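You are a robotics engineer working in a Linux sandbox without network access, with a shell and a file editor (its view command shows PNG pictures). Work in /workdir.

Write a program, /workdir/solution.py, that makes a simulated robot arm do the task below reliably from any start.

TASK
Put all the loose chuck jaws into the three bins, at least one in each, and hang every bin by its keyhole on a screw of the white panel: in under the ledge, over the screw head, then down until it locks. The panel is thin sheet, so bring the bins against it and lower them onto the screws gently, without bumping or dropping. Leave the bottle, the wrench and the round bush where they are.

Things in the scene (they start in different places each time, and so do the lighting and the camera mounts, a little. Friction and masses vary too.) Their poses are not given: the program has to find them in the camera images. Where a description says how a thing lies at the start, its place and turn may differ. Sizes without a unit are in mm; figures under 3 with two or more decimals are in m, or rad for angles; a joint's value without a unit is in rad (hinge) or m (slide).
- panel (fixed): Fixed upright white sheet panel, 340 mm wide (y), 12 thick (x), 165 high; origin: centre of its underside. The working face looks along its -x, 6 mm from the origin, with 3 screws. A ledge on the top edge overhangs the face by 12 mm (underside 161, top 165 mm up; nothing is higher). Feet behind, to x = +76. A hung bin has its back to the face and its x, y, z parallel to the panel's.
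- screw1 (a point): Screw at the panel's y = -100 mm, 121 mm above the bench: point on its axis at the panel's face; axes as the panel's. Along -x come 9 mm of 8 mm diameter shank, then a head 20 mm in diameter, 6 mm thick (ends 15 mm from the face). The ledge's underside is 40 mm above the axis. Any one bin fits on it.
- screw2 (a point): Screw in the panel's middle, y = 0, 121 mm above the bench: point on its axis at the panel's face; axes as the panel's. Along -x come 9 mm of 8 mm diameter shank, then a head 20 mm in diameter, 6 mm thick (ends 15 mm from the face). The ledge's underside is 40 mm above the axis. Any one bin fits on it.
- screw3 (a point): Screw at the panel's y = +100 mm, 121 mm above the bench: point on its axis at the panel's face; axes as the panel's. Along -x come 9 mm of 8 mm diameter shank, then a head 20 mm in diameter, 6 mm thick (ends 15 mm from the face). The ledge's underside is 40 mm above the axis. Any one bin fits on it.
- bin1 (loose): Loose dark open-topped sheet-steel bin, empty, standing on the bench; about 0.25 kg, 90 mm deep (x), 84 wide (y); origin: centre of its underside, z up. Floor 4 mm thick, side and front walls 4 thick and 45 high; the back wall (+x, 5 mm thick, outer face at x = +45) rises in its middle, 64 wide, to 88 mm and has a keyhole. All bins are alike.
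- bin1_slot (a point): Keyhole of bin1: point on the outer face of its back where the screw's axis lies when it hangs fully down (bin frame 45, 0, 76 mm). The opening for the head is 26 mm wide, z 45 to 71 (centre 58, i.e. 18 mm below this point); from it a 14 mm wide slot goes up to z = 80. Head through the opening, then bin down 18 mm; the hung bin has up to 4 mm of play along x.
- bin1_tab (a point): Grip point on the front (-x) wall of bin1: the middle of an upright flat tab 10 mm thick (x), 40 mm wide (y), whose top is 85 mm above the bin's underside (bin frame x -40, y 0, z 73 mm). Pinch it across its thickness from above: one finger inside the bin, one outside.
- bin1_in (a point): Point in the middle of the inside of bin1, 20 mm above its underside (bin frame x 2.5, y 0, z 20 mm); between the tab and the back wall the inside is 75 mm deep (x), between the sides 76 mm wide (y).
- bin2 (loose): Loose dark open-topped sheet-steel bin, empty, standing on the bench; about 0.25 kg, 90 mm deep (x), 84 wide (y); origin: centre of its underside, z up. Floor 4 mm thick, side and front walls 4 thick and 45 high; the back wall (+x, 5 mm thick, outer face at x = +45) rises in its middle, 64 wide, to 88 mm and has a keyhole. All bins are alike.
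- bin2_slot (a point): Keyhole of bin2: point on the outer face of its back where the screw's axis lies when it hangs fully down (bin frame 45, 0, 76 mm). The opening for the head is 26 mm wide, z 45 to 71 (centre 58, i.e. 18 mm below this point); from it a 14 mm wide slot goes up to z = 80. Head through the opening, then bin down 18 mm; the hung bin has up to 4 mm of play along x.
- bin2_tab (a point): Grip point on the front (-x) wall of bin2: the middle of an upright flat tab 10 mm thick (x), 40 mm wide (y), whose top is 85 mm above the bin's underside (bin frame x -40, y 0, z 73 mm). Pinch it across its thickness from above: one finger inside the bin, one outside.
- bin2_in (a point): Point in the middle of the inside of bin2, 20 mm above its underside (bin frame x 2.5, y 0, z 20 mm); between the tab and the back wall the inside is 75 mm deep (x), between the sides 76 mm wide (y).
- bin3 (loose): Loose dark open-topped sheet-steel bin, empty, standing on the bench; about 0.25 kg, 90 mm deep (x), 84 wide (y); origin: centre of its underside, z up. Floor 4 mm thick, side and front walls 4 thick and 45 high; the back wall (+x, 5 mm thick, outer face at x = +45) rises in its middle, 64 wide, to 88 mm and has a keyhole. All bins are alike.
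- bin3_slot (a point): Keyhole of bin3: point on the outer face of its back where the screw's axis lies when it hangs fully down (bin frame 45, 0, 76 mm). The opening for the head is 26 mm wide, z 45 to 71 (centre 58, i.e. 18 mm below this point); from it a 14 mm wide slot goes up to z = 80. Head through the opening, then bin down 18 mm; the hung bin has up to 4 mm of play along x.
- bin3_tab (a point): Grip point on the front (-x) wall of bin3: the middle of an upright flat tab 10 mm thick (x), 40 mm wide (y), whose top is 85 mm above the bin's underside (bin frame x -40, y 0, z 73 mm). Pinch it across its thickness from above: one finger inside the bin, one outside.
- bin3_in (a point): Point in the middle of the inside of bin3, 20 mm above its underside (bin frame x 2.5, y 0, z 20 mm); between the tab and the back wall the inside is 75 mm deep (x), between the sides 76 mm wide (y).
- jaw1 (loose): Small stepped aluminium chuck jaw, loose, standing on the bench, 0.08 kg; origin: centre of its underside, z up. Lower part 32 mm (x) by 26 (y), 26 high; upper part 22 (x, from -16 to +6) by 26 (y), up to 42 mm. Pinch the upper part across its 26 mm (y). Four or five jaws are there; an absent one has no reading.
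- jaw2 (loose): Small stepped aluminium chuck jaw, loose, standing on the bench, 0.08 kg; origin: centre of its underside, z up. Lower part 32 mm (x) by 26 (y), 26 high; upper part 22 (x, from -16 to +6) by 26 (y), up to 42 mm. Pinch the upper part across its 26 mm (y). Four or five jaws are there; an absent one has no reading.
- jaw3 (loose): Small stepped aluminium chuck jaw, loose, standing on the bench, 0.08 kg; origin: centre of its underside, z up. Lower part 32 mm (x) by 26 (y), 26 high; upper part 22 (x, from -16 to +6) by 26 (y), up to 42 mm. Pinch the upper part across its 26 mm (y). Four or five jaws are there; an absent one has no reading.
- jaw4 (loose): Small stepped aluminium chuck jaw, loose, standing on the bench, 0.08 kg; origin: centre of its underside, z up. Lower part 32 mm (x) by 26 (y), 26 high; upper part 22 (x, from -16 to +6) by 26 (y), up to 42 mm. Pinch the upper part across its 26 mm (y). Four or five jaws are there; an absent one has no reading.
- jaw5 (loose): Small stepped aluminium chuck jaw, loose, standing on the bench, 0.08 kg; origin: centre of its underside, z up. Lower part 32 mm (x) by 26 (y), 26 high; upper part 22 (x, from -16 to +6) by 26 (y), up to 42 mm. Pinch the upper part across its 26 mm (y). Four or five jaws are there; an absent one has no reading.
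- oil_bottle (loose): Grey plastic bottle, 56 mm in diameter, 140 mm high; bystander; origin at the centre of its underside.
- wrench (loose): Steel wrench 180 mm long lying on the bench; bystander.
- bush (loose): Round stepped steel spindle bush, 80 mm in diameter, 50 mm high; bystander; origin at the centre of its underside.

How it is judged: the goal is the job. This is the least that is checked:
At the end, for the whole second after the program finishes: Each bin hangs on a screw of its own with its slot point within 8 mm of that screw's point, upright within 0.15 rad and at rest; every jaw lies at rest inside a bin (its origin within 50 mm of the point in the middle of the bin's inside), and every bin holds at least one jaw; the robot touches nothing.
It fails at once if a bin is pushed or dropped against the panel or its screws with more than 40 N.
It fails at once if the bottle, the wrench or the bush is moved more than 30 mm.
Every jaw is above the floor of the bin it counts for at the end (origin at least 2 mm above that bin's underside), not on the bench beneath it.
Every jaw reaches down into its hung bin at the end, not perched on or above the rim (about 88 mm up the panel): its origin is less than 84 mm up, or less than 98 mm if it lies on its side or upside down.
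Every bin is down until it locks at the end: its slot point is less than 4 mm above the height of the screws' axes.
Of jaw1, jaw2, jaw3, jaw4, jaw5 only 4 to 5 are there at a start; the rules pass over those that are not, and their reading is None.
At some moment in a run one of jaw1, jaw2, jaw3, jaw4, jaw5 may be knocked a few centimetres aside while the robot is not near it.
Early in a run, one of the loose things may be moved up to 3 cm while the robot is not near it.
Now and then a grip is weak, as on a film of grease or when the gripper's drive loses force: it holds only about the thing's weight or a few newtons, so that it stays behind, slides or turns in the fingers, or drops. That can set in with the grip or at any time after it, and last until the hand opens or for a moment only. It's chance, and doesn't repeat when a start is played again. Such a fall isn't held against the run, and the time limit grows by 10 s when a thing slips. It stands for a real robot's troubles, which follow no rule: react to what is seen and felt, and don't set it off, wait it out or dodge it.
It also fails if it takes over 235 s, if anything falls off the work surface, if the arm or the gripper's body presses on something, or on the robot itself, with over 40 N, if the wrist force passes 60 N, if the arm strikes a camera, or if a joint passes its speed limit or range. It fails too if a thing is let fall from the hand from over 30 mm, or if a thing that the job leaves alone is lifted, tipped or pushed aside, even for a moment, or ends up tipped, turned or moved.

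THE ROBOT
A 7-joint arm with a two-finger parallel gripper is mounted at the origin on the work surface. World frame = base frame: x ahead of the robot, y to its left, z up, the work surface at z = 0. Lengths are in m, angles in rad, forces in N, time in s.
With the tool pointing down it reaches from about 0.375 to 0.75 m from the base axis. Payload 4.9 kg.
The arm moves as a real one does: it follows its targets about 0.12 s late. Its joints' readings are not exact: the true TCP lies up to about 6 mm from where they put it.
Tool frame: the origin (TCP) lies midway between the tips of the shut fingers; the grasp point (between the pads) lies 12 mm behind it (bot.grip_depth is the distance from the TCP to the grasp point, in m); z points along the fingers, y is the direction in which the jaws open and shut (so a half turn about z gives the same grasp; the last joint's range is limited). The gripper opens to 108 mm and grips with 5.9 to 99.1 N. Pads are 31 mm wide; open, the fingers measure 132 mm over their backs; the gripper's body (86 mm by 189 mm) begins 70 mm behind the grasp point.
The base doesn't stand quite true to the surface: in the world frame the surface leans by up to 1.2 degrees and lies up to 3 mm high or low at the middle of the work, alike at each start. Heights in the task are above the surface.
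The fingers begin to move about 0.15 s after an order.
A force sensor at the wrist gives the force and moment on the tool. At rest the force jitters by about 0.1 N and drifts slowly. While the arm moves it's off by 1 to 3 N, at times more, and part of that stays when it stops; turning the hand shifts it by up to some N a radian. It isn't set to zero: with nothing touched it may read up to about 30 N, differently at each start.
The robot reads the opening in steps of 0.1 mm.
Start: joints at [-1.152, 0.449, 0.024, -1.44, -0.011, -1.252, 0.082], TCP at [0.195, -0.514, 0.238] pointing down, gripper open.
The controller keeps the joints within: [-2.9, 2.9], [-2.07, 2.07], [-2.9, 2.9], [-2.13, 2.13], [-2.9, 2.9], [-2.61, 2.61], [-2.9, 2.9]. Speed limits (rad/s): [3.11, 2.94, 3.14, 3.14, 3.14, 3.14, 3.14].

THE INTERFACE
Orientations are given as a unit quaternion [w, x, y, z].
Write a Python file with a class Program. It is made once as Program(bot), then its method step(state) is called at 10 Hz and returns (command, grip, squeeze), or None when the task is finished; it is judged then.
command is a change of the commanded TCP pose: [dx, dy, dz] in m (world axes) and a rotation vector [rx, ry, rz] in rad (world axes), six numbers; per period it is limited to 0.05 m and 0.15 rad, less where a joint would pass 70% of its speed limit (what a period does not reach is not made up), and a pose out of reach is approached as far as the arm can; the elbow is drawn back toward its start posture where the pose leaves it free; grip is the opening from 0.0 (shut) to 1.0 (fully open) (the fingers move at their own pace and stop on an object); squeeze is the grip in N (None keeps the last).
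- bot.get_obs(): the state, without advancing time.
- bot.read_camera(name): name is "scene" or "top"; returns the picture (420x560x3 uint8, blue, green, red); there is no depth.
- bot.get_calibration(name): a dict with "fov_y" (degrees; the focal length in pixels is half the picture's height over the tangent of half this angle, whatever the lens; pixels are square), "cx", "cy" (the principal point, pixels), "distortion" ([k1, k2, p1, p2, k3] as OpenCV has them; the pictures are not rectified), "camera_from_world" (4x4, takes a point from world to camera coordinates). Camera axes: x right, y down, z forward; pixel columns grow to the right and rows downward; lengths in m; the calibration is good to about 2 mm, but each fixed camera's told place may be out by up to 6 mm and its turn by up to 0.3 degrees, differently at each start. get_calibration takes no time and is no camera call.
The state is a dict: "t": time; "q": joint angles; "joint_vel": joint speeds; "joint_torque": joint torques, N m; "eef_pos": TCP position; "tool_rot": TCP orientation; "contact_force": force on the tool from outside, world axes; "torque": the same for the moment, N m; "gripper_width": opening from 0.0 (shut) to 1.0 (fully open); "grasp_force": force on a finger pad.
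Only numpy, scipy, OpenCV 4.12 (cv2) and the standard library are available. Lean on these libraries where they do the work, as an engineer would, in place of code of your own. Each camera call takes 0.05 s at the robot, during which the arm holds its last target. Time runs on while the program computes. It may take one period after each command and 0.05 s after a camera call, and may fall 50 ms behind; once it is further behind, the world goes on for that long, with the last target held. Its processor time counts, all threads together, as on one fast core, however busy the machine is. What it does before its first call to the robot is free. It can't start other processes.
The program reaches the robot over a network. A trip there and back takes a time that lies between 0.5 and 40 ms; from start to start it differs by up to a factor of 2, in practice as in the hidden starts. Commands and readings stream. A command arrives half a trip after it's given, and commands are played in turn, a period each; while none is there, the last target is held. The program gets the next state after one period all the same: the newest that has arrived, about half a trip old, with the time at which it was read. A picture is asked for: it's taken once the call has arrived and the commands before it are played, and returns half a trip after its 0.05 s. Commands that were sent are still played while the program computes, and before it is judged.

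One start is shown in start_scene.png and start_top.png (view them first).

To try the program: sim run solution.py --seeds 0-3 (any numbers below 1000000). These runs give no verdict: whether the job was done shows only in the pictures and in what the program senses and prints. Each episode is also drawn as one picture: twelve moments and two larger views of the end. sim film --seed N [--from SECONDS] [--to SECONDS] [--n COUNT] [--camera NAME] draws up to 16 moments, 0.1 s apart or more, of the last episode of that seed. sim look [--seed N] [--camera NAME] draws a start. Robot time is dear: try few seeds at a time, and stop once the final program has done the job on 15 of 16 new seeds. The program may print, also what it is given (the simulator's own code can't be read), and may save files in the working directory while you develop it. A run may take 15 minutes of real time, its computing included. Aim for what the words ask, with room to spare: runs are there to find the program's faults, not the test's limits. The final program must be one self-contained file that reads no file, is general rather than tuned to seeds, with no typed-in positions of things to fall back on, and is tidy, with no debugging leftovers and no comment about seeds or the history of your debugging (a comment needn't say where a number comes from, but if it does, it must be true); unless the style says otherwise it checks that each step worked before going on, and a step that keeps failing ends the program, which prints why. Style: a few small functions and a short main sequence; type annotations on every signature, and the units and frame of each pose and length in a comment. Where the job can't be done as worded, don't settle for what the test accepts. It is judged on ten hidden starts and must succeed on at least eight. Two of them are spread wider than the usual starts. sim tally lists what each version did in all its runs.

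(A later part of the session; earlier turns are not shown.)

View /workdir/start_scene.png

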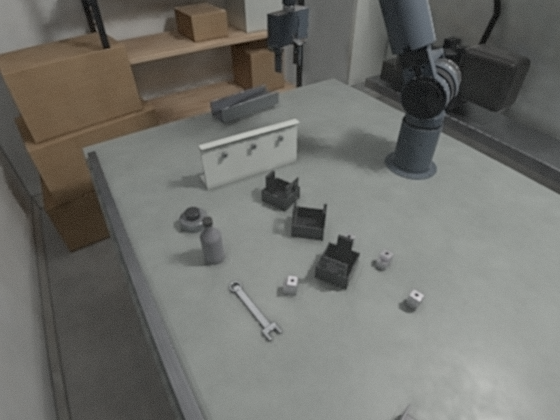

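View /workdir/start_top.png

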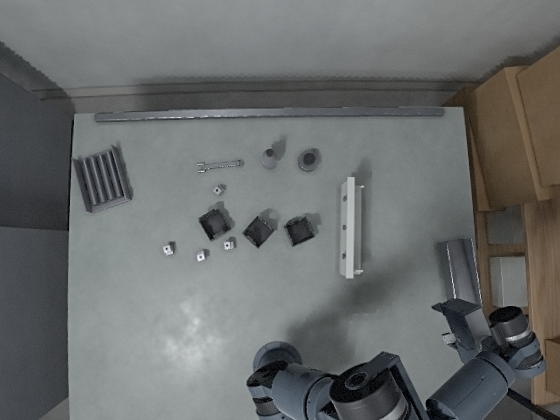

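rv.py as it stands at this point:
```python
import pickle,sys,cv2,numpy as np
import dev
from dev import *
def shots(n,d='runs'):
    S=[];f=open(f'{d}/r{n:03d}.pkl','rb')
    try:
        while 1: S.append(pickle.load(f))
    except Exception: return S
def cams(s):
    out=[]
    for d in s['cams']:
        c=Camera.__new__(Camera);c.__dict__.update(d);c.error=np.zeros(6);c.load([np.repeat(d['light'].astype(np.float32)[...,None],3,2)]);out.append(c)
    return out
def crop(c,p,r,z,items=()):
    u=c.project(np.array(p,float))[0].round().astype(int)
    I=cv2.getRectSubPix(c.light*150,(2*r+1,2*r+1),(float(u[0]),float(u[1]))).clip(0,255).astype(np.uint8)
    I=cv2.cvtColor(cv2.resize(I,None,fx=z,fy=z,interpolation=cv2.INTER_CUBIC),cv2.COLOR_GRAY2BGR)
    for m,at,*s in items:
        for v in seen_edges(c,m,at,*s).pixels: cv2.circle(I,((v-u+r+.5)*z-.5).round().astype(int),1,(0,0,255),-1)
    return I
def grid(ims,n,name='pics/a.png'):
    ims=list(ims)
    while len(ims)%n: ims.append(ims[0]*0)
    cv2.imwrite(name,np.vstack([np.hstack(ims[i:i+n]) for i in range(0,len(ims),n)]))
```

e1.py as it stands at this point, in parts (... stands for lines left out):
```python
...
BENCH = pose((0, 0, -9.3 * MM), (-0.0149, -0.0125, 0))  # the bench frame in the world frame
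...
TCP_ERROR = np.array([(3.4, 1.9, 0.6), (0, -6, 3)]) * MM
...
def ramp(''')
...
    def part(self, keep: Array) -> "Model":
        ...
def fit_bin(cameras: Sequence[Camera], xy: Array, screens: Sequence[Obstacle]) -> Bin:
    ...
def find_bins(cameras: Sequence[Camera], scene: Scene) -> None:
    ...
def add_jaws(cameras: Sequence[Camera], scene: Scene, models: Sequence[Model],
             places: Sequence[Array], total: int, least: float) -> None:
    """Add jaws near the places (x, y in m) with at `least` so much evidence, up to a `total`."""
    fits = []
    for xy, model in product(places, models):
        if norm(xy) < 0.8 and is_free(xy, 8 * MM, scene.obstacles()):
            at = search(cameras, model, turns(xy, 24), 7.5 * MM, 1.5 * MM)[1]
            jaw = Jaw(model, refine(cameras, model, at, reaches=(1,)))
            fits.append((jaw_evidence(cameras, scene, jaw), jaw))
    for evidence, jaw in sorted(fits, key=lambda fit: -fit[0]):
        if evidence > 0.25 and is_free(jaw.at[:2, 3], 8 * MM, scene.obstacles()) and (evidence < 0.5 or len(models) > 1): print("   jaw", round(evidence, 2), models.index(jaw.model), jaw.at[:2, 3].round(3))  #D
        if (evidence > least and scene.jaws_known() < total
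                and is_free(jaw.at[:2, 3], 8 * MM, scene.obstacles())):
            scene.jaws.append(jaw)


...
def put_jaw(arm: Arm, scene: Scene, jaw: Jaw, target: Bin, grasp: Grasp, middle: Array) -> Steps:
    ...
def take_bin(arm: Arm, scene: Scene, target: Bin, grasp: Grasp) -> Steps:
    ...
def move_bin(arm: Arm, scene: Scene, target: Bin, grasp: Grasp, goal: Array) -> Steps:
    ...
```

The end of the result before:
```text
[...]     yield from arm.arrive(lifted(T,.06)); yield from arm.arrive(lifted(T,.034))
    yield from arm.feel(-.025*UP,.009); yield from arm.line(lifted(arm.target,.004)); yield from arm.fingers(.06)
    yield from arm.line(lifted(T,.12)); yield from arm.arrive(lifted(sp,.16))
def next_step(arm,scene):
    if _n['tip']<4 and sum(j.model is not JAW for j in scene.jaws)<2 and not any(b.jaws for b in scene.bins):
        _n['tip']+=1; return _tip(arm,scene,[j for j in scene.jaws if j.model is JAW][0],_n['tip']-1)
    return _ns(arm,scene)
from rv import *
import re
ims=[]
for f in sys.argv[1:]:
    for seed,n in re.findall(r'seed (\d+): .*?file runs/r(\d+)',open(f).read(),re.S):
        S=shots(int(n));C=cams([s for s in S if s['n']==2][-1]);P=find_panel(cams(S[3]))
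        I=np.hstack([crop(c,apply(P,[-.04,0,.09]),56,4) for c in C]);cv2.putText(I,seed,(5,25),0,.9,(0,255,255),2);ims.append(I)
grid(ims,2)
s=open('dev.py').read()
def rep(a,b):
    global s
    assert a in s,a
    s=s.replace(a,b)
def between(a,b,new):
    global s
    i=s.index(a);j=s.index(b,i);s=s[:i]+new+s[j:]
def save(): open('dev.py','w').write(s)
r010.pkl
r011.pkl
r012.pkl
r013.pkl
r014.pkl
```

```bash
cd /workdir; sed -n 314,660p dev.py
```

```bash
cd /workdir; sed -n 660,962p dev.py
```

```text
    which, slide = np.unravel_index(scores.argmax(), scores.shape)
    return float(scores.max()), pose(slides[slide]) @ guesses[which]


@dataclass
class Match:
    """Edge points of a model (own frame, m) and the pixels where a camera shows them."""
    camera: Camera
    points: Array
    pixels: Array
    normal: Array
    weight: Array

    def misfit(self, at: Array, view: Array | None = None) -> Array:
        """Weighted distances (px) from the edges found to those of the model at a pose."""
        error = self.camera.project(apply(at, self.points), view) - self.pixels
        return self.weight * np.sum(error * self.normal, 1)


def match(camera: Camera, model: Model, at: Array, reach: float,
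          screens: Sequence[Obstacle] = (), slack: int = 0) -> Match:
    """Find each edge of a model within `reach` (px), after sliding all by up to `slack` (px)."""
    edges = seen_edges(camera, model, at, screens)
    points, normal = edges.points, edges.normal
    if not len(points):
        return Match(camera, points, edges.pixels, normal, np.zeros(0))
    shifts = np.array(list(product(range(-slack, slack + 1), repeat=2)))
    shift = shifts[edges.agreement(shifts).argmax()]
    if edges.contrast(shift[None])[0] @ edges.shiny < 0:
        normal[edges.shiny] *= -1
    pixels = edges.pixels + shift
    ticks = np.arange(-reach - 0.5, reach + 0.6, 0.5)
    across = pixels + ticks[:, None, None] * normal
    light = sample(camera.light, across) + 0.01
    # An edge is taken to lie where linear light (gamma 2.2), not the grey value, is steepest.
    profile = np.sum(sample(camera.slope, across) * normal, 2) * (light / light.max(0)) ** 1.2
    peak = profile[1:-1].argmax(0) + 1
    before, top, after = (profile[peak + k, range(len(peak))] for k in (-1, 0, 1))
    good = (top > 0.012) & (top > before) & (top > after)
    offset = ticks[peak] + 0.25 * (after - before) / np.maximum(2 * top - before - after, 1e-6)
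    return Match(camera, points[good], (pixels + offset[:, None] * normal)[good], normal[good],
                 np.minimum(top[good] / 0.04, 1))


ON_BENCH = (1, 1, 0, 0, 0, 10)  # how far a fit may move a pose: x, y, z (m), turns (rad)


def refine(cameras: Sequence[Camera], model: Model, at: Array, play: ArrayLike = ON_BENCH,
           screens: Sequence[Obstacle] = (), reaches: Sequence[float] = (2, 1)) -> Array:
    """Fit a pose to the pictures; `play` is its expected error along and about its own axes."""
    free, change = np.flatnonzero(play), np.zeros(6)

    def moved(values: Array) -> Array:
        change[free] = values * np.take(play, free)
        return at @ pose(change[:3], change[3:])

    values = np.zeros(len(free))
    for reach in reaches:
        matches = [match(c, model, moved(values), reach, screens) for c in cameras]
        values = least_squares(
            lambda v: np.concatenate([soften(m.misfit(moved(v))) for m in matches] + [v]),
            values, x_scale="jac", max_nfev=8).x
    return moved(values)


def soften(error: Array, scale: float = 0.5) -> Array:
    """Pixel errors as residuals in which those beyond `scale` (px) count little (Cauchy loss)."""
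    return np.sign(error) * np.sqrt(np.log1p((error / scale) ** 2)) * scale / 0.4


GRID = 2.5 * MM  # cell size of plan views
PLAN = np.stack(np.meshgrid(np.arange(0.15, 0.9, GRID), np.arange(-0.6, 0.62, GRID),
                            indexing="ij"), 2)  # x, y (m) of their cells


def plan_view(camera: Camera, height: float) -> Array:
    """The brightness, redrawn on the PLAN grid for things at a height (m)."""
    coarse = cv2.resize(PLAN, None, fx=1 / 4, fy=1 / 4)
    pixels = camera.project(np.insert(coarse, 2, height, 2)).reshape(coarse.shape)
    return sample(camera.light, cv2.resize(pixels, PLAN.shape[1::-1]))


def spots(view: Array, size: float) -> Array:
    """How much brighter than its surroundings a plan view is, for spots of a `size` (m)."""
    fine, coarse = (cv2.GaussianBlur(view, (0, 0), k * size / GRID) for k in (1, 2.5))
    return fine - coarse


def pits(view: Array, radius: float) -> Array:
    """How much darker a plan view is than all of a ring of a radius (m) around each cell."""
    ring = cv2.circle(np.zeros((9, 9), np.uint8), (4, 4), round(radius / GRID), 1)
    return cv2.erode(view, ring) - view


def peaks(view: Array, apart: float, count: int) -> Array:
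    """The x, y (m) of a plan view's highest peaks that lie `apart` (m) or more."""
    found = view == cv2.dilate(view, np.ones((2 * round(apart / GRID) + 1,) * 2))
    return PLAN[found][np.argsort(-view[found])[:count]]


def value_at(view: Array, xy: Array) -> float:
    """A plan view's value at xy (m)."""
    return float(view[tuple(np.round((xy - PLAN[0, 0]) / GRID).astype(int))])


def turns(xy: ArrayLike, count: int) -> list[Array]:
    """Upright poses on the bench at xy (m), evenly turned."""
    return [flat(*xy, 0, yaw) for yaw in np.arange(count) * 2 * np.pi / count]


def align(cameras: Sequence[Camera], fingers: Sequence[tuple[Match, Array]],
          things: Sequence[tuple[Model, Array]] = (), slack: int = 0) -> list[Array]:
    """Correct the cameras' poses to agree with the arm and each other; returns the things' poses.

    `fingers` holds sightings of the hand with its known pose; `things` stand on the bench.
    """
    matches = [[match(c, model, at, 1.5, slack=slack) for c in cameras] for model, at in things]

    def unpack(x: Array) -> tuple[list[Array], list[Array]]:
        views = [pose(3.5 * MM * v[:3], 0.003 * v[3:]) @ c.told
                 for c, v in zip(cameras, x[:12].reshape(2, 6))]
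        return views, [at @ flat(MM * v[0], MM * v[1], 0, 0.01 * v[2])
                       for (_, at), v in zip(things, x[12:].reshape(-1, 3))]

    def residuals(x: Array, scale: float) -> Array:
        views, poses = unpack(x)
        errors = [m.misfit(at, views[0]) for m, at in fingers]
        errors += [m.misfit(at, v) for ms, at in zip(matches, poses) for m, v in zip(ms, views)]
        return np.r_[0.3 * soften(np.concatenate(errors), scale), x[:12], 0.01 * x[12:]]

    x = np.r_[cameras[0].error, cameras[1].error, np.zeros(3 * len(things))]
    for scale in (10, 0.5):
        x = least_squares(residuals, x, args=(scale,), method="lm", ftol=1e-3).x
    views, poses = unpack(x)
    for camera, view, error in zip(cameras, views, x[:12].reshape(2, 6)):
        camera.view, camera.error = view, error
    return poses


# ---------------------------------------------------------------- finding things

class Failure(Exception):
    """The job cannot be finished."""


class Setback(Exception):
    """A step did not work; it is worth a new look and another try."""


@dataclass(eq=False)
class Bin:
    """A bin as last seen, and what has been put in it."""
    at: Array  # pose
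    screw: float | None = None  # y (m, panel frame) of the screw it hangs on
    locked: bool = False
    quality: float = 1.0  # score of its last sighting
    jaws: int = 0  # how many it holds
    room: bool = True  # whether there is room to stand one more


@dataclass(eq=False)
class Jaw:
    """A jaw on the bench; its model says which way up it is."""
    model: Model
    at: Array  # pose

    @property
    def size(self) -> Array:
        """Length, width and height (m) as it rests."""
        return np.ptp(self.model.solid, axis=(0, 1))

    def in_hand(self, grip: Array) -> Array:
        """Its size (m) along and between the pads, with the hand at `grip` (jaw frame)."""
        return np.abs(self.size @ grip[:3, :3])[:2]


@dataclass
class Scene:
    """What is known of the bench."""
    panel: Array  # pose
    bottle: Array | None = None  # pose
    bins: list[Bin] = field(default_factory=list)
    jaws: list[Jaw] = field(default_factory=list)  # those on the bench
    jaw_count: int = 4  # at least so many jaws exist
    jaw_dropped: bool = False  # one has left the fingers and has not been seen since
    let_go_at: list[Array] = field(default_factory=list)  # x, y (m) where a bin may have been left
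    doubted: list[Array] = field(default_factory=list)  # poses of things that seemed to have moved
    pictures: Camera | None = None  # the scene camera as of the last survey
    complete: list[Array] | None = None  # plan views from when no jaw was missing

    def jaws_known(self) -> int:
        """How many jaws are accounted for, on the bench and in the bins."""
        return len(self.jaws) + sum(b.jaws for b in self.bins)

    def in_front(self, xy: Array) -> bool:
        """Whether xy (m) lies before the panel's face and about within the arm's reach."""
        return norm(xy) < 0.8 and apply(inv(self.panel), (*xy, 0))[0] < -15 * MM

    def loose(self, without: Bin | Jaw | None = None) -> list[Obstacle]:
        """The bottle, the bins and the jaws on the bench, except one."""
        return (([] if self.bottle is None else [(BOTTLE_BULK, self.bottle)])
                + [(BIN_BULK, b.at) for b in self.bins if b is not without]
                + [(j.model.solid, j.at) for j in self.jaws if j is not without])

    def obstacles(self, without: Bin | Jaw | None = None) -> list[Obstacle]:
        """Everything that the hand and its load must keep clear of."""
        return [(PANEL_BULK, self.panel), *self.loose(without)]


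def gap(points: Array, obstacles: Sequence[Obstacle]) -> float:
    """Least distance (m) from bench points to the obstacles."""
    return min((-depth_in(solid, apply(inv(at), points)).max() for solid, at in obstacles),
               default=np.inf)


def is_free(xy: Array, radius: float, obstacles: Sequence[Obstacle]) -> bool:
    """Whether there is no obstacle on or above the bench within a radius (m) of xy (m)."""
    return gap(np.array([[*xy, 20 * MM], [*xy, 60 * MM]]), obstacles) > radius


def find_panel(cameras: Sequence[Camera]) -> Array:
    """The panel's pose, from the bright strip of its ledge; its face is toward the scene camera."""
    side, top = cameras
    ridge = spots(plan_view(top, 165 * MM), 7 * MM).clip(-0.05, 0.1)
    yaws, lines = np.arange(60) * np.pi / 60, []
    for yaw in yaws:
        end = np.round(34 * np.array([np.cos(yaw), -np.sin(yaw)])).astype(int)
        line = cv2.line(np.zeros((69, 69), np.float32), 34 - end, 34 + end, 1, 2)
        lines.append(cv2.filter2D(ridge[::2, ::2].copy(), -1, line / line.sum(),
                                  borderType=cv2.BORDER_CONSTANT))
    fits = []
    for xy in peaks(cv2.resize(np.max(lines, 0), ridge.shape[::-1]), 60 * MM, 5):
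        row, column = np.round((xy - PLAN[0, 0]) / GRID / 2 - 0.25).astype(int)
        at = flat(*xy, 0, yaws[np.argmax([line[row, column] for line in lines])])
        at = at @ flat(yaw=np.pi * (side.eye(at)[0] > 0)) @ flat(6 * MM)
        guesses = [at @ flat(yaw=a) for a in np.arange(-3, 4) * 0.015]
        from_top, at = search([top], LEDGE, guesses, 30 * MM, 2 * MM)
        fits.append((min(from_top, search([side], LEDGE, [at], 30 * MM, 2 * MM)[0]), at))
    print("   panel", sorted(round(f[0], 2) for f in fits))  #D
    quality, at = max(fits, key=lambda fit: fit[0])
    if quality < 0.3:
        raise Failure("the panel is not to be seen")
    return at


def find_hung_bins(side: Camera, panel: Array) -> list[Bin]:
    """The bins on the screws, from their dark back plates against the panel."""
    found = []
    for screw in SCREWS:
        hung = panel @ on_screw(screw, MM)
        at = max((lifted(hung, up * MM) for up in range(0, 13, 3)),
                 key=lambda guess: score([side], BACK_PLATE, guess))
        at = refine([side], BACK_PLATE, at, (0, 3 * MM, 5 * MM, 0.1, 0, 0), (), (2, 1))
        high = apply(inv(hung) @ at, SLOT)[2] - SLOT[2]
        if score([side], BACK_PLATE, at) > 0.2: print("   hung", screw, round(score([side], BACK_PLATE, at), 2), round(high / MM, 1), round(float(at[2, 1]), 3))  #D
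        if score([side], BACK_PLATE, at) > 0.4 and high > -6 * MM:
            found.append(Bin(at, screw, locked=high < 5.5 * MM and abs(at[2, 1]) < 0.15))
    return found


def faces_right_way(side: Camera, at: Array, turned: Array, screens: Sequence[Obstacle]) -> bool:
    """Whether the picture is darker where a bin would be at one pose only than at the other."""
    ticks = np.arange(-130, 130, 2) * MM
    points = apply(at, np.stack(np.meshgrid(ticks, ticks, 50 * MM), 3).reshape(-1, 3))
    first, second, *others = [blocked(solid, side.eye(frame), apply(inv(frame), points))
                              for solid, frame in [(BIN.solid, at), (BIN.solid, turned), *screens]]
    differs = (first != second) & ~np.any(others, 0)
    if len(set(first[differs])) < 2:
        return True
    light = sample(side.light, side.project(points[differs])[None])[0]
    print("   way", round(float(light[first[differs]].mean() - light[second[differs]].mean()), 2), first[differs].sum(), second[differs].sum())  #D
    return light[first[differs]].mean() < light[second[differs]].mean()


def fit_bin(cameras: Sequence[Camera], xy: Array, screens: Sequence[Obstacle]) -> Bin:
    """The best fit of a bin standing near xy (m). It is nearly square, so all sides are tried."""
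    at = search(cameras, BIN, turns(xy, 24), 24 * MM, 3 * MM, screens)[1]
    fits = [refine(cameras, BIN, at @ turn, ON_BENCH, screens) for turn in turns((0, 0), 4)]
    best = np.argmax([score([cameras[0], *cameras], BIN, fit, screens) for fit in fits])
    at, turned = fits[best], fits[best - 2]
    at = at if faces_right_way(cameras[0], at, turned, screens) else turned
    return Bin(at, quality=score(cameras, BIN, at, screens))


def find_bins(cameras: Sequence[Camera], scene: Scene) -> None:
    """Find the bins: on the screws, then where they stood, then anywhere on the bench."""
    found = find_hung_bins(cameras[0], scene.panel)
    screens = [(BIN_BULK, b.at) for b in found]
    for old in [b for b in scene.bins if b.screw is None]:
        at = refine(cameras, BIN, old.at, ON_BENCH, screens)
        quality = score(cameras, BIN, at, screens)
        if quality > max(0.4, 0.85 * old.quality):
            found.append(Bin(at, quality=quality))
    if len(found) < 3:
        dark = np.minimum(*[-spots(plan_view(c, 30 * MM), 20 * MM) for c in cameras])
        places = [xy for xy in [*scene.let_go_at, *peaks(dark, 25 * MM, 10)]
                  if scene.in_front(xy) and all(norm(xy - b.at[:2, 3]) > 60 * MM for b in found)]
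        fits = [fit_bin(cameras, xy, screens) for xy in places[:5 - len(found)]]
        for fit in sorted(fits, key=lambda b: -b.quality):
            print("   bin", round(fit.quality, 2), fit.at[:2, 3].round(3))  #D
            if fit.quality > 0.33 and all(norm((fit.at - b.at)[:2, 3]) > 70 * MM for b in found):
                found.append(fit)
    if len(found) < 3:
        raise Setback("fewer than three bins are seen upright")
    found = found[:3]
    if scene.bins:
        moves = [[np.sqrt(norm((new.at - old.at)[:3, 3])) for new in found] for old in scene.bins]
        for old, index in zip(scene.bins, linear_sum_assignment(moves)[1]):
            found[index].jaws, found[index].room = old.jaws, old.room
    scene.bins = found


def find_bottle(cameras: Sequence[Camera], scene: Scene) -> Array:
    """The bottle's pose, from its outline and its dark cap."""
    if scene.bottle is None:
        places = peaks(-spots(plan_view(cameras[1], 125 * MM), 9 * MM), 20 * MM, 50)
        places = [xy for xy in places if is_free(xy, 20 * MM, scene.obstacles())]
    else:
        places = scene.bottle[:2, 3] + 25 * MM * np.array(list(product((-1, 0, 1), repeat=2)))
    fits = [search(cameras, model, [flat(*xy)], 15 * MM, 2.5 * MM)[1]
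            for xy, model in product(places, (BOTTLE, CAP))]
    others = [o for o in scene.obstacles() if o[0] is not BOTTLE_BULK]
    rank = lambda at: (score(cameras, BOTTLE, at) + score(cameras, CAP, at))  #D
    if scene.bottle is None: print("   bottle", sorted([(round(rank(f), 2), *f[:2, 3].round(3).tolist()) for f in fits if is_free(f[:2, 3], 25 * MM, others)])[::-1][:4])  #D
    return max(fits, key=lambda at: is_free(at[:2, 3], 25 * MM, others)
               + score(cameras, BOTTLE, at) + score(cameras, CAP, at))


def jaw_evidence(cameras: Sequence[Camera], scene: Scene, jaw: Jaw) -> float:
    """How well the cameras that have a free view of a jaw show it, and its hole if that is up."""
    top = lifted(jaw.at, jaw.size[2] - 5 * MM)
    hidden = any(blocked(solid, cameras[0].eye(at), (inv(at) @ top)[None, :3, 3], 1)[0]
                 for solid, at in scene.obstacles())
    parts = (JAW, JAW_HOLE) if jaw.model is JAW else (jaw.model,)
    return float(np.mean([score([*cameras[hidden:], cameras[1]], part, jaw.at) for part in parts]))


def open_places(scene: Scene, places: Sequence[Array]) -> list[Array]:
    """Those of some places (x, y in m) at which a jaw could be that is not yet known."""
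    return [xy for xy in places if scene.in_front(xy) and is_free(xy, 8 * MM, scene.obstacles())]


def add_jaws(cameras: Sequence[Camera], scene: Scene, models: Sequence[Model],
             places: Sequence[Array], total: int, least: float) -> None:
    """Add jaws near the places (x, y in m) with at `least` so much evidence, up to a `total`."""
    if scene.jaws_known() >= total:
        return
```

```text
        return
    fits = []
    for xy, model in product(open_places(scene, places), models):
        at = search(cameras, model, turns(xy, 24), 9 * MM, 1.5 * MM)[1]
        jaw = Jaw(model, refine(cameras, model, at, reaches=(1,)))
        fits.append((jaw_evidence(cameras, scene, jaw), jaw))
    for evidence, jaw in sorted(fits, key=lambda fit: -fit[0]):
        if evidence > 0.33 and is_free(jaw.at[:2, 3], 8 * MM, scene.obstacles()) and (evidence < 0.6 or len(models) > 1): print("   jaw", round(evidence, 2), models.index(jaw.model), jaw.at[:2, 3].round(3))  #D
        if evidence > least and scene.jaws_known() < total and open_places(scene, [jaw.at[:2, 3]]):
            scene.jaws.append(jaw)


def find_lost_jaws(cameras: Sequence[Camera], scene: Scene, views: Sequence[Array],
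                   last_seen: Sequence[Array]) -> None:
    """Look for fallen jaws where jaws were last seen (x, y in m) or the plan views have changed."""
    side, top = (spots(now - before, 7 * MM) for now, before in zip(views, scene.complete))
    places = [xy for change in (top, np.abs(top), side)
              for xy in open_places(scene, peaks(change, 15 * MM, 12))[:2]
              if value_at(change, xy) > 0.03]
    print("   new", np.round(places, 3).tolist())  #D
    for target in scene.bins:
        inside = norm(PLAN - target.at[:2, 3], axis=2) < 36 * MM
        if scene.jaw_dropped and top[inside].max() > 0.14:
            target.jaws, target.room, scene.jaw_dropped = target.jaws + 1, False, False
    add_jaws(cameras, scene, [JAW, *FALLEN_JAWS], [*last_seen, *places], scene.jaw_count, 0.33)
    if scene.jaws_known() < scene.jaw_count:
        raise Setback("a jaw is not to be seen")


def survey(cameras: Sequence[Camera], scene: Scene) -> None:
    """Bring the scene up to date with the latest pictures."""
    find_bins(cameras, scene)
    earlier, scene.jaws, scene.pictures = scene.jaws, [], copy(cameras[0])
    views = [plan_view(c, 38 * MM) for c in cameras]
    hints = [(pits(views[1], 7.5 * MM), 10), (spots(views[1], 7 * MM), 7),
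             (pits(views[0], 7.5 * MM), 6)]
    places = [xy for hint, count in hints
              for xy in open_places(scene, peaks(hint, 12 * MM, 50))[:count]]
    add_jaws(cameras, scene, [JAW], places, 5, 0.45)
    if scene.jaws_known() < scene.jaw_count:
        if scene.complete is None:
            add_jaws(cameras, scene, [JAW], places, scene.jaw_count, 0.32)
        else:
            find_lost_jaws(cameras, scene, views, [j.at[:2, 3] for j in earlier])
    scene.bottle = find_bottle(cameras, scene)
    if scene.jaws_known() >= scene.jaw_count:
        scene.jaw_count, scene.complete, scene.jaw_dropped = scene.jaws_known(), views, False


# ---------------------------------------------------------------- planning

REACH = (0.345, 0.76)  # of the TCP from the base axis (m)
WRIST_RANGE = (-2.7, 2.85)  # of the hand's yaw about the radial direction (rad)
LOWEST_CARRY = 62 * MM  # a load's underside stays above the bush and the wrench
SLOT_LENGTH = 35 * MM  # two jaws up to this long fit in a bin, one behind the other
STANDOFF = 27 * MM  # from the panel's face, where a bin is lined up with its screw


@dataclass
class Grasp:
    """A way to take hold of a thing."""
    hand: Array  # pose at which the fingers shut
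    opening: float  # on the way down (m)
    grip: Array  # the hand's pose in the frame of the thing, once that is held


def underside(solid: Array) -> Array:
    """Points (m) spread over the bottom faces of a solid's boxes."""
    return np.vstack([list(product(*[np.linspace(a, b, 2 + int((b - a) / (12 * MM)))
                                     for a, b in box.T[:2]], box[0, 2:])) for box in solid])


@cache
def hand_points(opening: float) -> Array:
    """Points (hand frame, m) on the underside of the hand at an opening (m)."""
    inner = opening / MM / 2
    fingers = boxes(*[(-15.5, 15.5, y, y + 12, 0, 82) for y in (inner, -inner - 12)])
    return underside(np.vstack([BODY, fingers]))


def polar(hand: Array) -> Array:
    """A hand pose as radius (m), azimuth (rad), height (m) and yaw about the radial (rad)."""
    x, y, z = hand[:3, 3]
    return np.array([np.hypot(x, y), np.arctan2(y, x), z, wrap(yaw_of(hand) - np.arctan2(y, x))])


def from_polar(radius: float, azimuth: float, height: float, turn: float) -> Array:
    """The hand pose for what `polar` returns."""
    return flat(yaw=azimuth) @ flat(radius, 0, height, turn)


def reachable(hand: Array) -> bool:
    """Whether the arm can bring the hand to a pose."""
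    radius, _, _, turn = polar(hand)
    return REACH[0] < radius < REACH[1] and WRIST_RANGE[0] < turn < WRIST_RANGE[1]


def clearance(hand: Array, opening: float, obstacles: Sequence[Obstacle]) -> float:
    """Room (m) around the hand at a pose and opening (m); negative if it cannot be there."""
    return gap(apply(hand, hand_points(opening)), obstacles) if reachable(hand) else -1.0


def both_ways(hand: Array) -> list[Array]:
    """A grasp and its half turn."""
    return [hand, hand @ flat(yaw=np.pi)]


def safe_height(start: Array, goal: Array, points: Array, obstacles: Sequence[Obstacle],
                above: float) -> float:
    """Lowest TCP height (m) at which hand-frame points pass `above` (m) all on a swing."""
    swept = np.vstack([apply(from_polar(r, a, 0, t), points)
                       for r, a, _, t in np.linspace(polar(start), polar(goal), 25)])
    height = LOWEST_CARRY - points[:, 2].min()
    for solid, at in obstacles:
        near = swept[np.abs(swept[:, :2] - at[:2, 3]).max(1) < 1.5 * np.abs(solid).max() + 0.01]
        out = outside(solid, apply(inv(at), near))
        over = out[:2].max(0) < 10 * MM
        rise = at[2, 3] + solid[:, 1, 2, None] + above - near[:, 2]
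        height = max(height, rise[over].max(initial=0))
    return height


def jaw_grasps(scene: Scene, jaw: Jaw) -> list[tuple[float, Grasp]]:
    """Ways to pinch a jaw, with their costs: best across y, or across x if it lies down."""
    grasps = []
    for quarter, spare in product(range(4), (24 * MM, 12 * MM)):
        across_x = quarter % 2
        grip = flat(0, 0, max(12 * MM, jaw.size[2] - (24 + 6 * across_x) * MM), quarter * np.pi / 2)
        opening = jaw.in_hand(grip)[1] + spare
        room = clearance(jaw.at @ grip, opening, scene.obstacles(jaw))
        if room > MM:
            awkward = across_x != (jaw.size[0] > SLOT_LENGTH)
            cost = 5 * awkward + 2000 * max(0, 7 * MM - room) - 200 * spare
            grasps.append((cost, Grasp(jaw.at @ grip, opening, grip)))
    return grasps


def plan_fill(scene: Scene, jaw: Jaw, target: Bin) -> tuple[float, Grasp, Array] | None:
    """Cost, grasp, and the hand pose that would stand a jaw on the bench at a bin's middle."""
    options = []
    for (cost, grasp), way in product(jaw_grasps(scene, jaw), both_ways(np.eye(4))):
        held, (length, width) = lifted(way, grasp.grip[2, 3]), jaw.in_hand(grasp.grip)
        if (length < SLOT_LENGTH or not target.jaws) and all(
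                clearance(target.at @ flat(x, 0, BIN_FLOOR) @ held, width + 8 * MM,
                          scene.obstacles(target)) > 7 * MM for x in (-20 * MM, 25 * MM)):
            first, second = polar(grasp.hand)[3], polar(target.at @ held)[3]
            options.append((cost + abs(first) + abs(first - second), grasp, target.at @ held))
    return min(options, key=lambda option: option[0], default=None)


def plan_grasps(scene: Scene, target: Bin, grip: Array) -> list[Grasp]:
    """Ways to pinch a bin at `grip` (bin frame). In a tight spot the hand comes down off centre."""
    others, grasps = scene.obstacles(target), []
    for way in both_ways(grip):
        for slide in np.array([0, -12, 12, -24, 24, -34] if target.screw is None else [0]) * MM:
            after, opening = target.at @ flat(slide), 34 * MM + 2 * abs(slide)
            if clearance(after @ way, opening, others) > 4 * MM and (
                    slide == 0 or gap(apply(after, underside(BIN_BULK)), others) > 4 * MM):
                grasps.append(Grasp(after @ way, opening, way))
                break
    return grasps


def plan_hang(scene: Scene, target: Bin) -> tuple[float, Grasp, float, float] | None:
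    """Cost, grasp, screw, and the distance (m) from the panel at which to come down before it."""
    others, options = scene.obstacles(target), []
    on_bench = [(solid, at) for solid, at in scene.loose(target) if at[2, 3] < 20 * MM]
    free = [s for s in SCREWS if all(b.screw != s for b in scene.bins)]
    for grasp, screw, out in product(plan_grasps(scene, target, TAB_GRIP),
                                     free if target.screw is None else [target.screw],
                                     (STANDOFF, 110 * MM)):
        way_in = [scene.panel @ on_screw(screw, x) for x in (out, out / 2, 0)]
        if all(clearance(at @ grasp.grip, 30 * MM, others) > 5 * MM
               and gap(apply(at, underside(BIN_BULK)), on_bench) > 10 * MM for at in way_in):
            height = safe_height(grasp.hand, way_in[0] @ grasp.grip,
                                 load_points(BIN_BULK, grasp.grip), others, 20 * MM)
            distance = norm((target.at - scene.panel)[:2, 3])
            cost = height + 0.2 * distance + 0.1 * out + 0.3 * abs(screw) + grasp.opening
            options.append((cost, grasp, screw, out))
    return min(options, key=lambda option: option[0], default=None)


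def load_points(solid: Array, grip: Array) -> Array:
    """Points (hand frame, m) under the hand and a load; `grip` is the hand's pose on the load."""
    return np.vstack([hand_points(30 * MM), apply(inv(grip), underside(solid))])


def plan_shift(scene: Scene, top: Camera, target: Bin) -> tuple[Grasp, Array] | None:
    """A grasp, and a pose on bare bench at which a bin is easy to fill and to take."""
    others = scene.obstacles(target)
    grasps = plan_grasps(scene, target, TAB_GRIP) + plan_grasps(scene, target, BACK_GRIP)
    detail = np.abs(spots(plan_view(top, 10 * MM), 3 * MM))
    spaces = [from_polar(r, a, 0, -np.pi / 2) for r, a in
              product(np.arange(0.44, 0.66, 0.035), np.arange(-0.4, 1.1, 0.07))]
    for space in sorted(spaces, key=lambda at: norm((at - target.at)[:2, 3])):
        xy = space[:2, 3]
        if (is_free(xy, 100 * MM, others) and norm(xy - scene.bottle[:2, 3]) > 160 * MM
                and is_free(xy, 190 * MM, [(PANEL_BULK, scene.panel)])
                and detail[norm(PLAN - xy, axis=2) < 80 * MM].max() < 0.03):
            for grasp, yaw in product(grasps, (0, 0.9, -0.9)):
                if reachable(space @ flat(yaw=yaw) @ grasp.grip):
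                    return grasp, space @ flat(yaw=yaw)
    return None


# ---------------------------------------------------------------- the arm

class Arm:
    """Moves of the hand, written as generators of robot commands."""

    def __init__(self, bot: Any) -> None:
        self.bot, self.state = bot, bot.get_obs()
        self.cameras = [Camera(bot.get_calibration(name)) for name in ("scene", "top")]
        self.target = self.at  # commanded hand pose
        self.opening, self.squeeze = FULL_OPENING, 20.0  # commanded (m, N)

    @property
    def at(self) -> Array:
        """The measured hand pose."""
        turn = Rotation.from_quat(np.roll(self.state["tool_rot"], -1)).as_rotvec()
        read = pose(self.state["eef_pos"], turn)
        return inv(BENCH) @ tcp_error(read) @ read @ FLIP

    @property
    def width(self) -> float:
        """The measured opening (m)."""
        return self.state["gripper_width"] * FULL_OPENING

    def photograph(self, cameras: int = 2) -> None:
        """Take new pictures with the scene camera, or with both."""
        for camera, name in zip(self.cameras[:cameras], ("scene", "top")):
            camera.load([self.bot.read_camera(name) for _ in range(2)])

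    def send(self, goal: Array) -> Steps:
        """Command a hand pose for one period."""
        old, new = (inv(tcp_error(at)) @ BENCH @ at for at in (self.target, goal))
        self.target = goal
        turn = Rotation.from_matrix(new[:3, :3] @ old[:3, :3].T).as_rotvec()
        yield np.r_[(new - old)[:3, 3], turn], self.opening / FULL_OPENING, self.squeeze

    def wait(self, seconds: float) -> Steps:
        """Hold the commanded pose."""
        for _ in range(round(10 * seconds)):
            yield from self.send(self.target)

    def line(self, goal: Array, speed: float = 0.3) -> Steps:
        """Move straight to a hand pose, at up to `speed` (m/s)."""
        start, change = self.target, inv(self.target) @ goal
        turn = Rotation.from_matrix(change[:3, :3]).as_rotvec()
        for part in ramp(max(norm(change[:3, 3]) / speed, norm(turn) / 0.8)):
            yield from self.send(start @ pose(part * change[:3, 3], part * turn))

    def swing(self, goal: Array, height: float, speed: float = 0.45) -> Steps:
        """Rise to a height (m) and swing round the base until over a hand pose."""
        yield from self.line(lifted(self.target, max(0, height - self.target[2, 3])))
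        start, end = polar(self.target), polar(goal)
        end[2] = max(height, end[2])
        radial, around, down, turn = np.abs(end - start)
        length = norm([radial, around * max(start[0], end[0]), down])
        spin = max(turn, abs((end - start)[[1, 3]].sum()))
        for part in ramp(max(length / speed, spin / 1.4)):
            yield from self.send(from_polar(*(start + part * (end - start))))

    def arrive(self, goal: Array, speed: float = 0.25) -> Steps:
        """Move straight to a hand pose, settle, and check that the hand is there."""
        for _ in range(3):
            yield from self.line(goal, speed)
            yield from self.wait(0.3)
            error = inv(self.at) @ goal
            if norm(error[:3, 3]) < 3 * MM and norm(error[:3, :3] - np.eye(3)) < 0.03:
                return
            print("   off", error[:3, 3].round(4), self.state["q"].round(2))  #D
            yield from self.wait(0.3)
            self.target = self.at
        raise Setback("the hand did not reach its goal")

    def feel(self, move: Array, speed: float, force: float = 3.0) -> Steps:
        """Creep along `move` (m) until `force` (N) opposes; returns the hand pose then, or None."""
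        start, rest = self.target, self.state["contact_force"]
        against = -BENCH[:3, :3] @ move / norm(move)
        count = int(np.ceil(norm(move) / speed * 10))
        log = []  #D
        for part in np.minimum(np.arange(1, count + 3) / count, 1):
            yield from self.send(pose(part * move) @ start)
            log.append(round(float((self.state["contact_force"] - rest) @ against), 1))  #D
            if (self.state["contact_force"] - rest) @ against > force:
                touch = self.at
                ahead = (self.target - touch)[:3, 3] @ against
                yield from self.send(pose(-ahead * against) @ self.target)
                print("   felt", log[-6:], round(float((self.state["contact_force"] - rest) @ against), 1), round(float(norm((touch - start)[:3, 3])) / MM, 1), "max before", max(log[:-3], default=0))  #D
                return touch
        return None

    def fingers(self, opening: float, squeeze: float = 20.0) -> Steps:
        """Open or shut to an opening (m) with a force (N), and wait until the fingers stop."""
        self.opening, self.squeeze = opening, squeeze
        yield from self.wait(0.3)
        for _ in range(15):
            before = self.width
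            yield from self.wait(0.1)
            if abs(self.width - before) < 0.3 * MM:
                break
```

```bash
cd /workdir; export OMP_NUM_THREADS=1 OPENBLAS_NUM_THREADS=1; cat > t20.py <<'E'
from rv import *
import time
ims=[]
for n in (12,14):
    S=[s for s in shots(n) if s['n']==2]
    C=cams(S[0])
    for c,v in zip(C,cams(S[1])):c.view=v.view
    sc=Scene(refine(C,LEDGE,find_panel(C)));survey(C,sc)
    for k,s in enumerate(S[1:]):
        D=cams(s)
        try: survey(D,sc); print(n,k,'ok',[([JAW,*FALLEN_JAWS].index(j.model),j.at[:2,3].round(3).tolist()) for j in sc.jaws])
        except Setback as e:
            print(n,k,e,[([JAW,*FALLEN_JAWS].index(j.model),j.at[:2,3].round(3).tolist()) for j in sc.jaws])
            V=[plan_view(c,.03) for c in D]
            for v,b in zip(V,sc.complete):
                ims.append(cv2.cvtColor((v*150).clip(0,255).astype(np.uint8),8))
            pickle.dump((s,sc.complete),open(f'lost{n}.pkl','wb'))
            break
grid(ims,2)
E
python3 t20.py | grep -vE 'way|panel|bin 0|bottle'
```

View /workdir/pics/a.png

```text
   jaw 0.33 0 [0.755 0.152]
   jaw 0.33 0 [0.745 0.164]
   new [[0.52, 0.19], [0.688, 0.277], [0.52, 0.19], [0.688, 0.277], [0.688, 0.282], [0.535, 0.202]]
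12 0 a jaw is not to be seen [(0, [0.617, 0.329]), (0, [0.508, 0.241]), (0, [0.406, 0.329]), (0, [0.362, 0.426])]
   new [[0.52, 0.19], [0.688, 0.277], [0.52, 0.19], [0.25, 0.415], [0.688, 0.282], [0.535, 0.202]]
14 0 a jaw is not to be seen [(0, [0.617, 0.329]), (0, [0.508, 0.241]), (0, [0.405, 0.329]), (0, [0.362, 0.427])]
```

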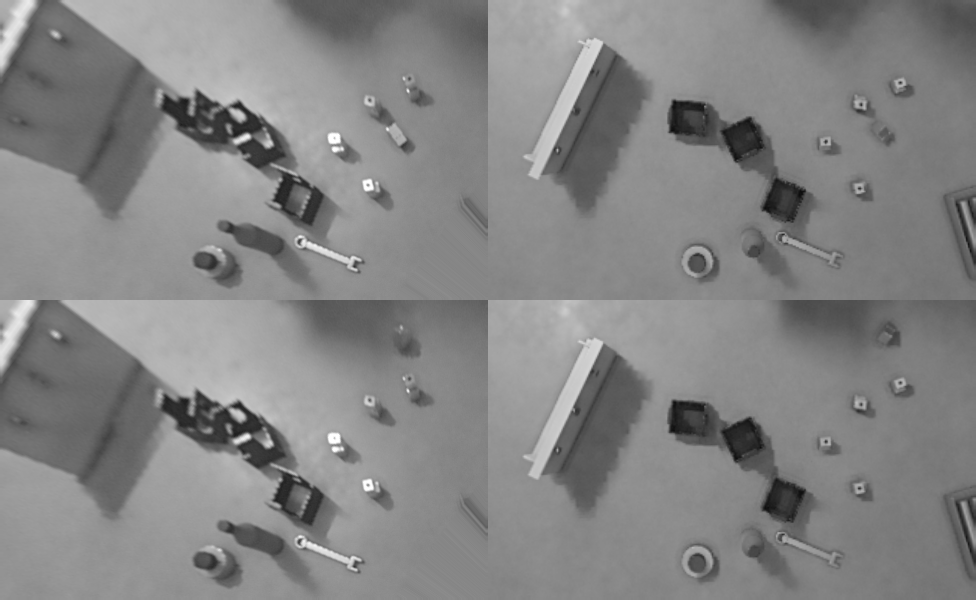

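```bash
cd /workdir; export OMP_NUM_THREADS=1 OPENBLAS_NUM_THREADS=1; cp dev.py dev_e7.py; cat > e8.py <<'E'
exec(open('ed.py').read())
rep('''def pits(view''','''def detail(view: Array) -> Array:
    """How much fine structure a plan view shows about each cell; next to none on bare bench."""
    return cv2.GaussianBlur(np.abs(spots(view, 2 * MM)), (0, 0), 9 * MM / GRID)


def pits(view''')
between('''    side, top = (spots(now - before''','''    print("   new"''','''    gains = [detail(now) - detail(before) for now, before in zip(views, scene.complete)]
    places = [xy for gain in gains for xy in open_places(scene, peaks(gain, 20 * MM, 12))[:2]
              if value_at(gain, xy) > 0.004]
    brighter = spots(views[1] - scene.complete[1], 7 * MM)
    print([[round(value_at(g, xy), 4) for xy in open_places(scene, peaks(g, 20 * MM, 12))[:4]] for g in gains])  #D
''')
rep("top[inside].max()","brighter[inside].max()")
rep('''    detail = np.abs(spots(plan_view(top, 10 * MM), 3 * MM))''','''    marks = np.abs(spots(plan_view(top, 10 * MM), 3 * MM))''')
rep("and detail[norm","and marks[norm")
rep("9 * MM, 1.5 * MM)[1]\n        jaw","(9 if model is JAW else 15) * MM, 1.5 * MM)[1]\n        jaw")
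rep("if evidence > 0.33 and is_free","if evidence > 0.25 and is_free")
save()
E
python3 e8.py; sed -i 's/for n in (12,14)/for n in (10,11,12,14)/; s/^grid.*//; s/S\[1:\]/S[1:3]/; s/try: survey(D,sc); print(n,k,/t=time.process_time()\n        try: survey(D,sc); print(n,k,time.process_time()-t,/' t20.py; python3 t20.py | grep -vE 'way|panel|bin 0|bottle'
```

```text
   jaw 0.29 0 [0.766 0.176]
   jaw 0.39 0 [0.331 0.513]
   jaw 0.29 0 [0.767 0.175]
   jaw 0.27 0 [0.752 0.137]
[[0.0539, 0.0506, 0.0056, 0.0032], [0.0702, 0.0598, 0.0065, 0.006]]
   new [[0.363, 0.49], [0.348, 0.522], [0.34, 0.477], [0.323, 0.512]]
   jaw 0.39 0 [0.331 0.513]
   jaw 0.32 1 [0.324 0.477]
   jaw 0.3 3 [0.323 0.472]
   jaw 0.29 0 [0.331 0.474]
   jaw 0.28 3 [0.357 0.501]
   jaw 0.26 4 [0.36  0.501]
   jaw 0.26 1 [0.36  0.498]
10 0 2.617727931 ok [(0, [0.525, 0.153]), (0, [0.638, 0.322]), (0, [0.458, 0.329]), (0, [0.47, 0.26]), (0, [0.331, 0.513])]
   jaw 0.34 0 [0.306 0.375]
   jaw 0.31 0 [0.331 0.473]
   jaw 0.31 0 [0.33  0.514]
   jaw 0.28 0 [0.773 0.204]
   jaw 0.27 0 [0.766 0.177]
   jaw 0.27 0 [0.766 0.177]
[[0.1077, 0.0053, 0.0035, 0.0029], [0.1307, 0.007, 0.0065, 0.0047]]
   new [[0.315, 0.395], [0.51, 0.242], [0.305, 0.36], [0.258, 0.197]]
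   jaw 0.59 4 [0.296 0.381]
   jaw 0.35 2 [0.321 0.511]
10 1 2.983155116 ok [(0, [0.525, 0.153]), (0, [0.457, 0.328]), (0, [0.472, 0.259]), (4, [0.296, 0.381]), (2, [0.321, 0.511])]
   jaw 0.28 0 [0.755 0.152]
   jaw 0.28 0 [0.754 0.152]
   jaw 0.27 0 [0.754 0.152]
   jaw 0.25 0 [0.764 0.165]
   jaw 0.25 0 [0.772 0.219]
   jaw 0.31 0 [0.73  0.135]
   jaw 0.27 0 [0.754 0.152]
   jaw 0.27 0 [0.754 0.152]
   jaw 0.27 0 [0.754 0.152]
   jaw 0.27 0 [0.772 0.22 ]
   jaw 0.27 0 [0.764 0.165]
[[0.0309, 0.0225, 0.0034, 0.0029], [0.0565, 0.0025, 0.0017, 0.0014]]
   new [[0.303, 0.425], [0.265, 0.39], [0.278, 0.41]]
   jaw 0.67 3 [0.261 0.404]
11 0 2.7173441389999997 ok [(0, [0.669, 0.258]), (0, [0.508, 0.241]), (0, [0.406, 0.329]), (0, [0.362, 0.426]), (3, [0.261, 0.404])]
   jaw 0.3 0 [0.73  0.135]
   jaw 0.29 0 [0.334 0.496]
   jaw 0.28 0 [0.754 0.152]
   jaw 0.28 0 [0.754 0.152]
   jaw 0.26 0 [0.764 0.165]
   jaw 0.25 0 [0.749 0.171]
[[0.0457], [0.0915, 0.0025, 0.0012, 0.0011]]
   new [[0.37, 0.502], [0.353, 0.487]]
   jaw 0.67 3 [0.26  0.404]
   jaw 0.59 4 [0.336 0.502]
11 1 2.3600066569999996 ok [(0, [0.405, 0.329]), (0, [0.508, 0.241]), (0, [0.362, 0.426]), (3, [0.26, 0.404]), (4, [0.336, 0.502])]
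   jaw 0.3 0 [0.729 0.135]
   jaw 0.29 0 [0.755 0.152]
   jaw 0.28 0 [0.754 0.152]
   jaw 0.26 0 [0.764 0.165]
   jaw 0.33 0 [0.755 0.152]
   jaw 0.33 0 [0.745 0.164]
   jaw 0.32 0 [0.755 0.152]
   jaw 0.28 0 [0.73  0.135]
   jaw 0.27 0 [ 0.777 -0.078]
   jaw 0.26 0 [0.764 0.166]
[[0.0645, 0.0433, 0.0027, 0.0024], [0.0234, 0.0068, 0.0059, 0.0051]]
   new [[0.513, 0.41], [0.48, 0.372], [0.478, 0.387], [0.78, -0.083]]
   jaw 0.46 3 [0.49  0.395]
   jaw 0.32 0 [ 0.788 -0.076]
   jaw 0.28 4 [ 0.778 -0.07 ]
   jaw 0.27 1 [ 0.797 -0.088]
   jaw 0.26 5 [ 0.782 -0.074]
12 0 2.9776966609999995 ok [(0, [0.617, 0.329]), (0, [0.508, 0.241]), (0, [0.406, 0.329]), (0, [0.362, 0.426]), (3, [0.49, 0.395])]
   jaw 0.33 0 [0.755 0.152]
   jaw 0.32 0 [0.755 0.152]
   jaw 0.3 0 [ 0.777 -0.078]
   jaw 0.27 0 [0.73  0.135]
   jaw 0.27 0 [ 0.794 -0.085]
   jaw 0.26 0 [0.764 0.165]
   jaw 0.26 0 [0.749 0.171]
[[0.0018, 0.0017], [0.0021, 0.0019, 0.0014, 0.0013]]
   new []
   jaw 0.47 3 [0.491 0.395]
12 1 1.3965282230000007 ok [(0, [0.617, 0.329]), (0, [0.508, 0.241]), (0, [0.406, 0.329]), (0, [0.362, 0.426]), (3, [0.491, 0.395])]
   jaw 0.3 0 [0.729 0.135]
   jaw 0.29 0 [0.755 0.152]
   jaw 0.28 0 [0.754 0.152]
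   jaw 0.26 0 [0.764 0.165]
   jaw 0.3 0 [0.73  0.135]
   jaw 0.28 0 [0.755 0.152]
   jaw 0.27 0 [0.754 0.152]
   jaw 0.27 0 [0.754 0.152]
   jaw 0.25 0 [0.764 0.166]
[[0.0304, 0.0164, 0.0146, 0.0035], [0.0336, 0.0017, 0.0014, 0.0014]]
   new [[0.228, 0.405], [0.29, 0.45], [0.24, 0.405]]
   jaw 0.33 3 [0.236 0.395]
   jaw 0.32 3 [0.236 0.395]
   jaw 0.31 4 [0.247 0.415]
   jaw 0.3 2 [0.235 0.396]
   jaw 0.3 2 [0.235 0.396]
   jaw 0.29 1 [0.234 0.395]
   jaw 0.29 0 [0.235 0.395]
   jaw 0.29 0 [0.227 0.4  ]
   jaw 0.28 1 [0.249 0.411]
   jaw 0.26 5 [0.253 0.419]
   jaw 0.25 4 [0.229 0.406]
14 0 a jaw is not to be seen [(0, [0.617, 0.329]), (0, [0.508, 0.241]), (0, [0.405, 0.329]), (0, [0.362, 0.427])]
```

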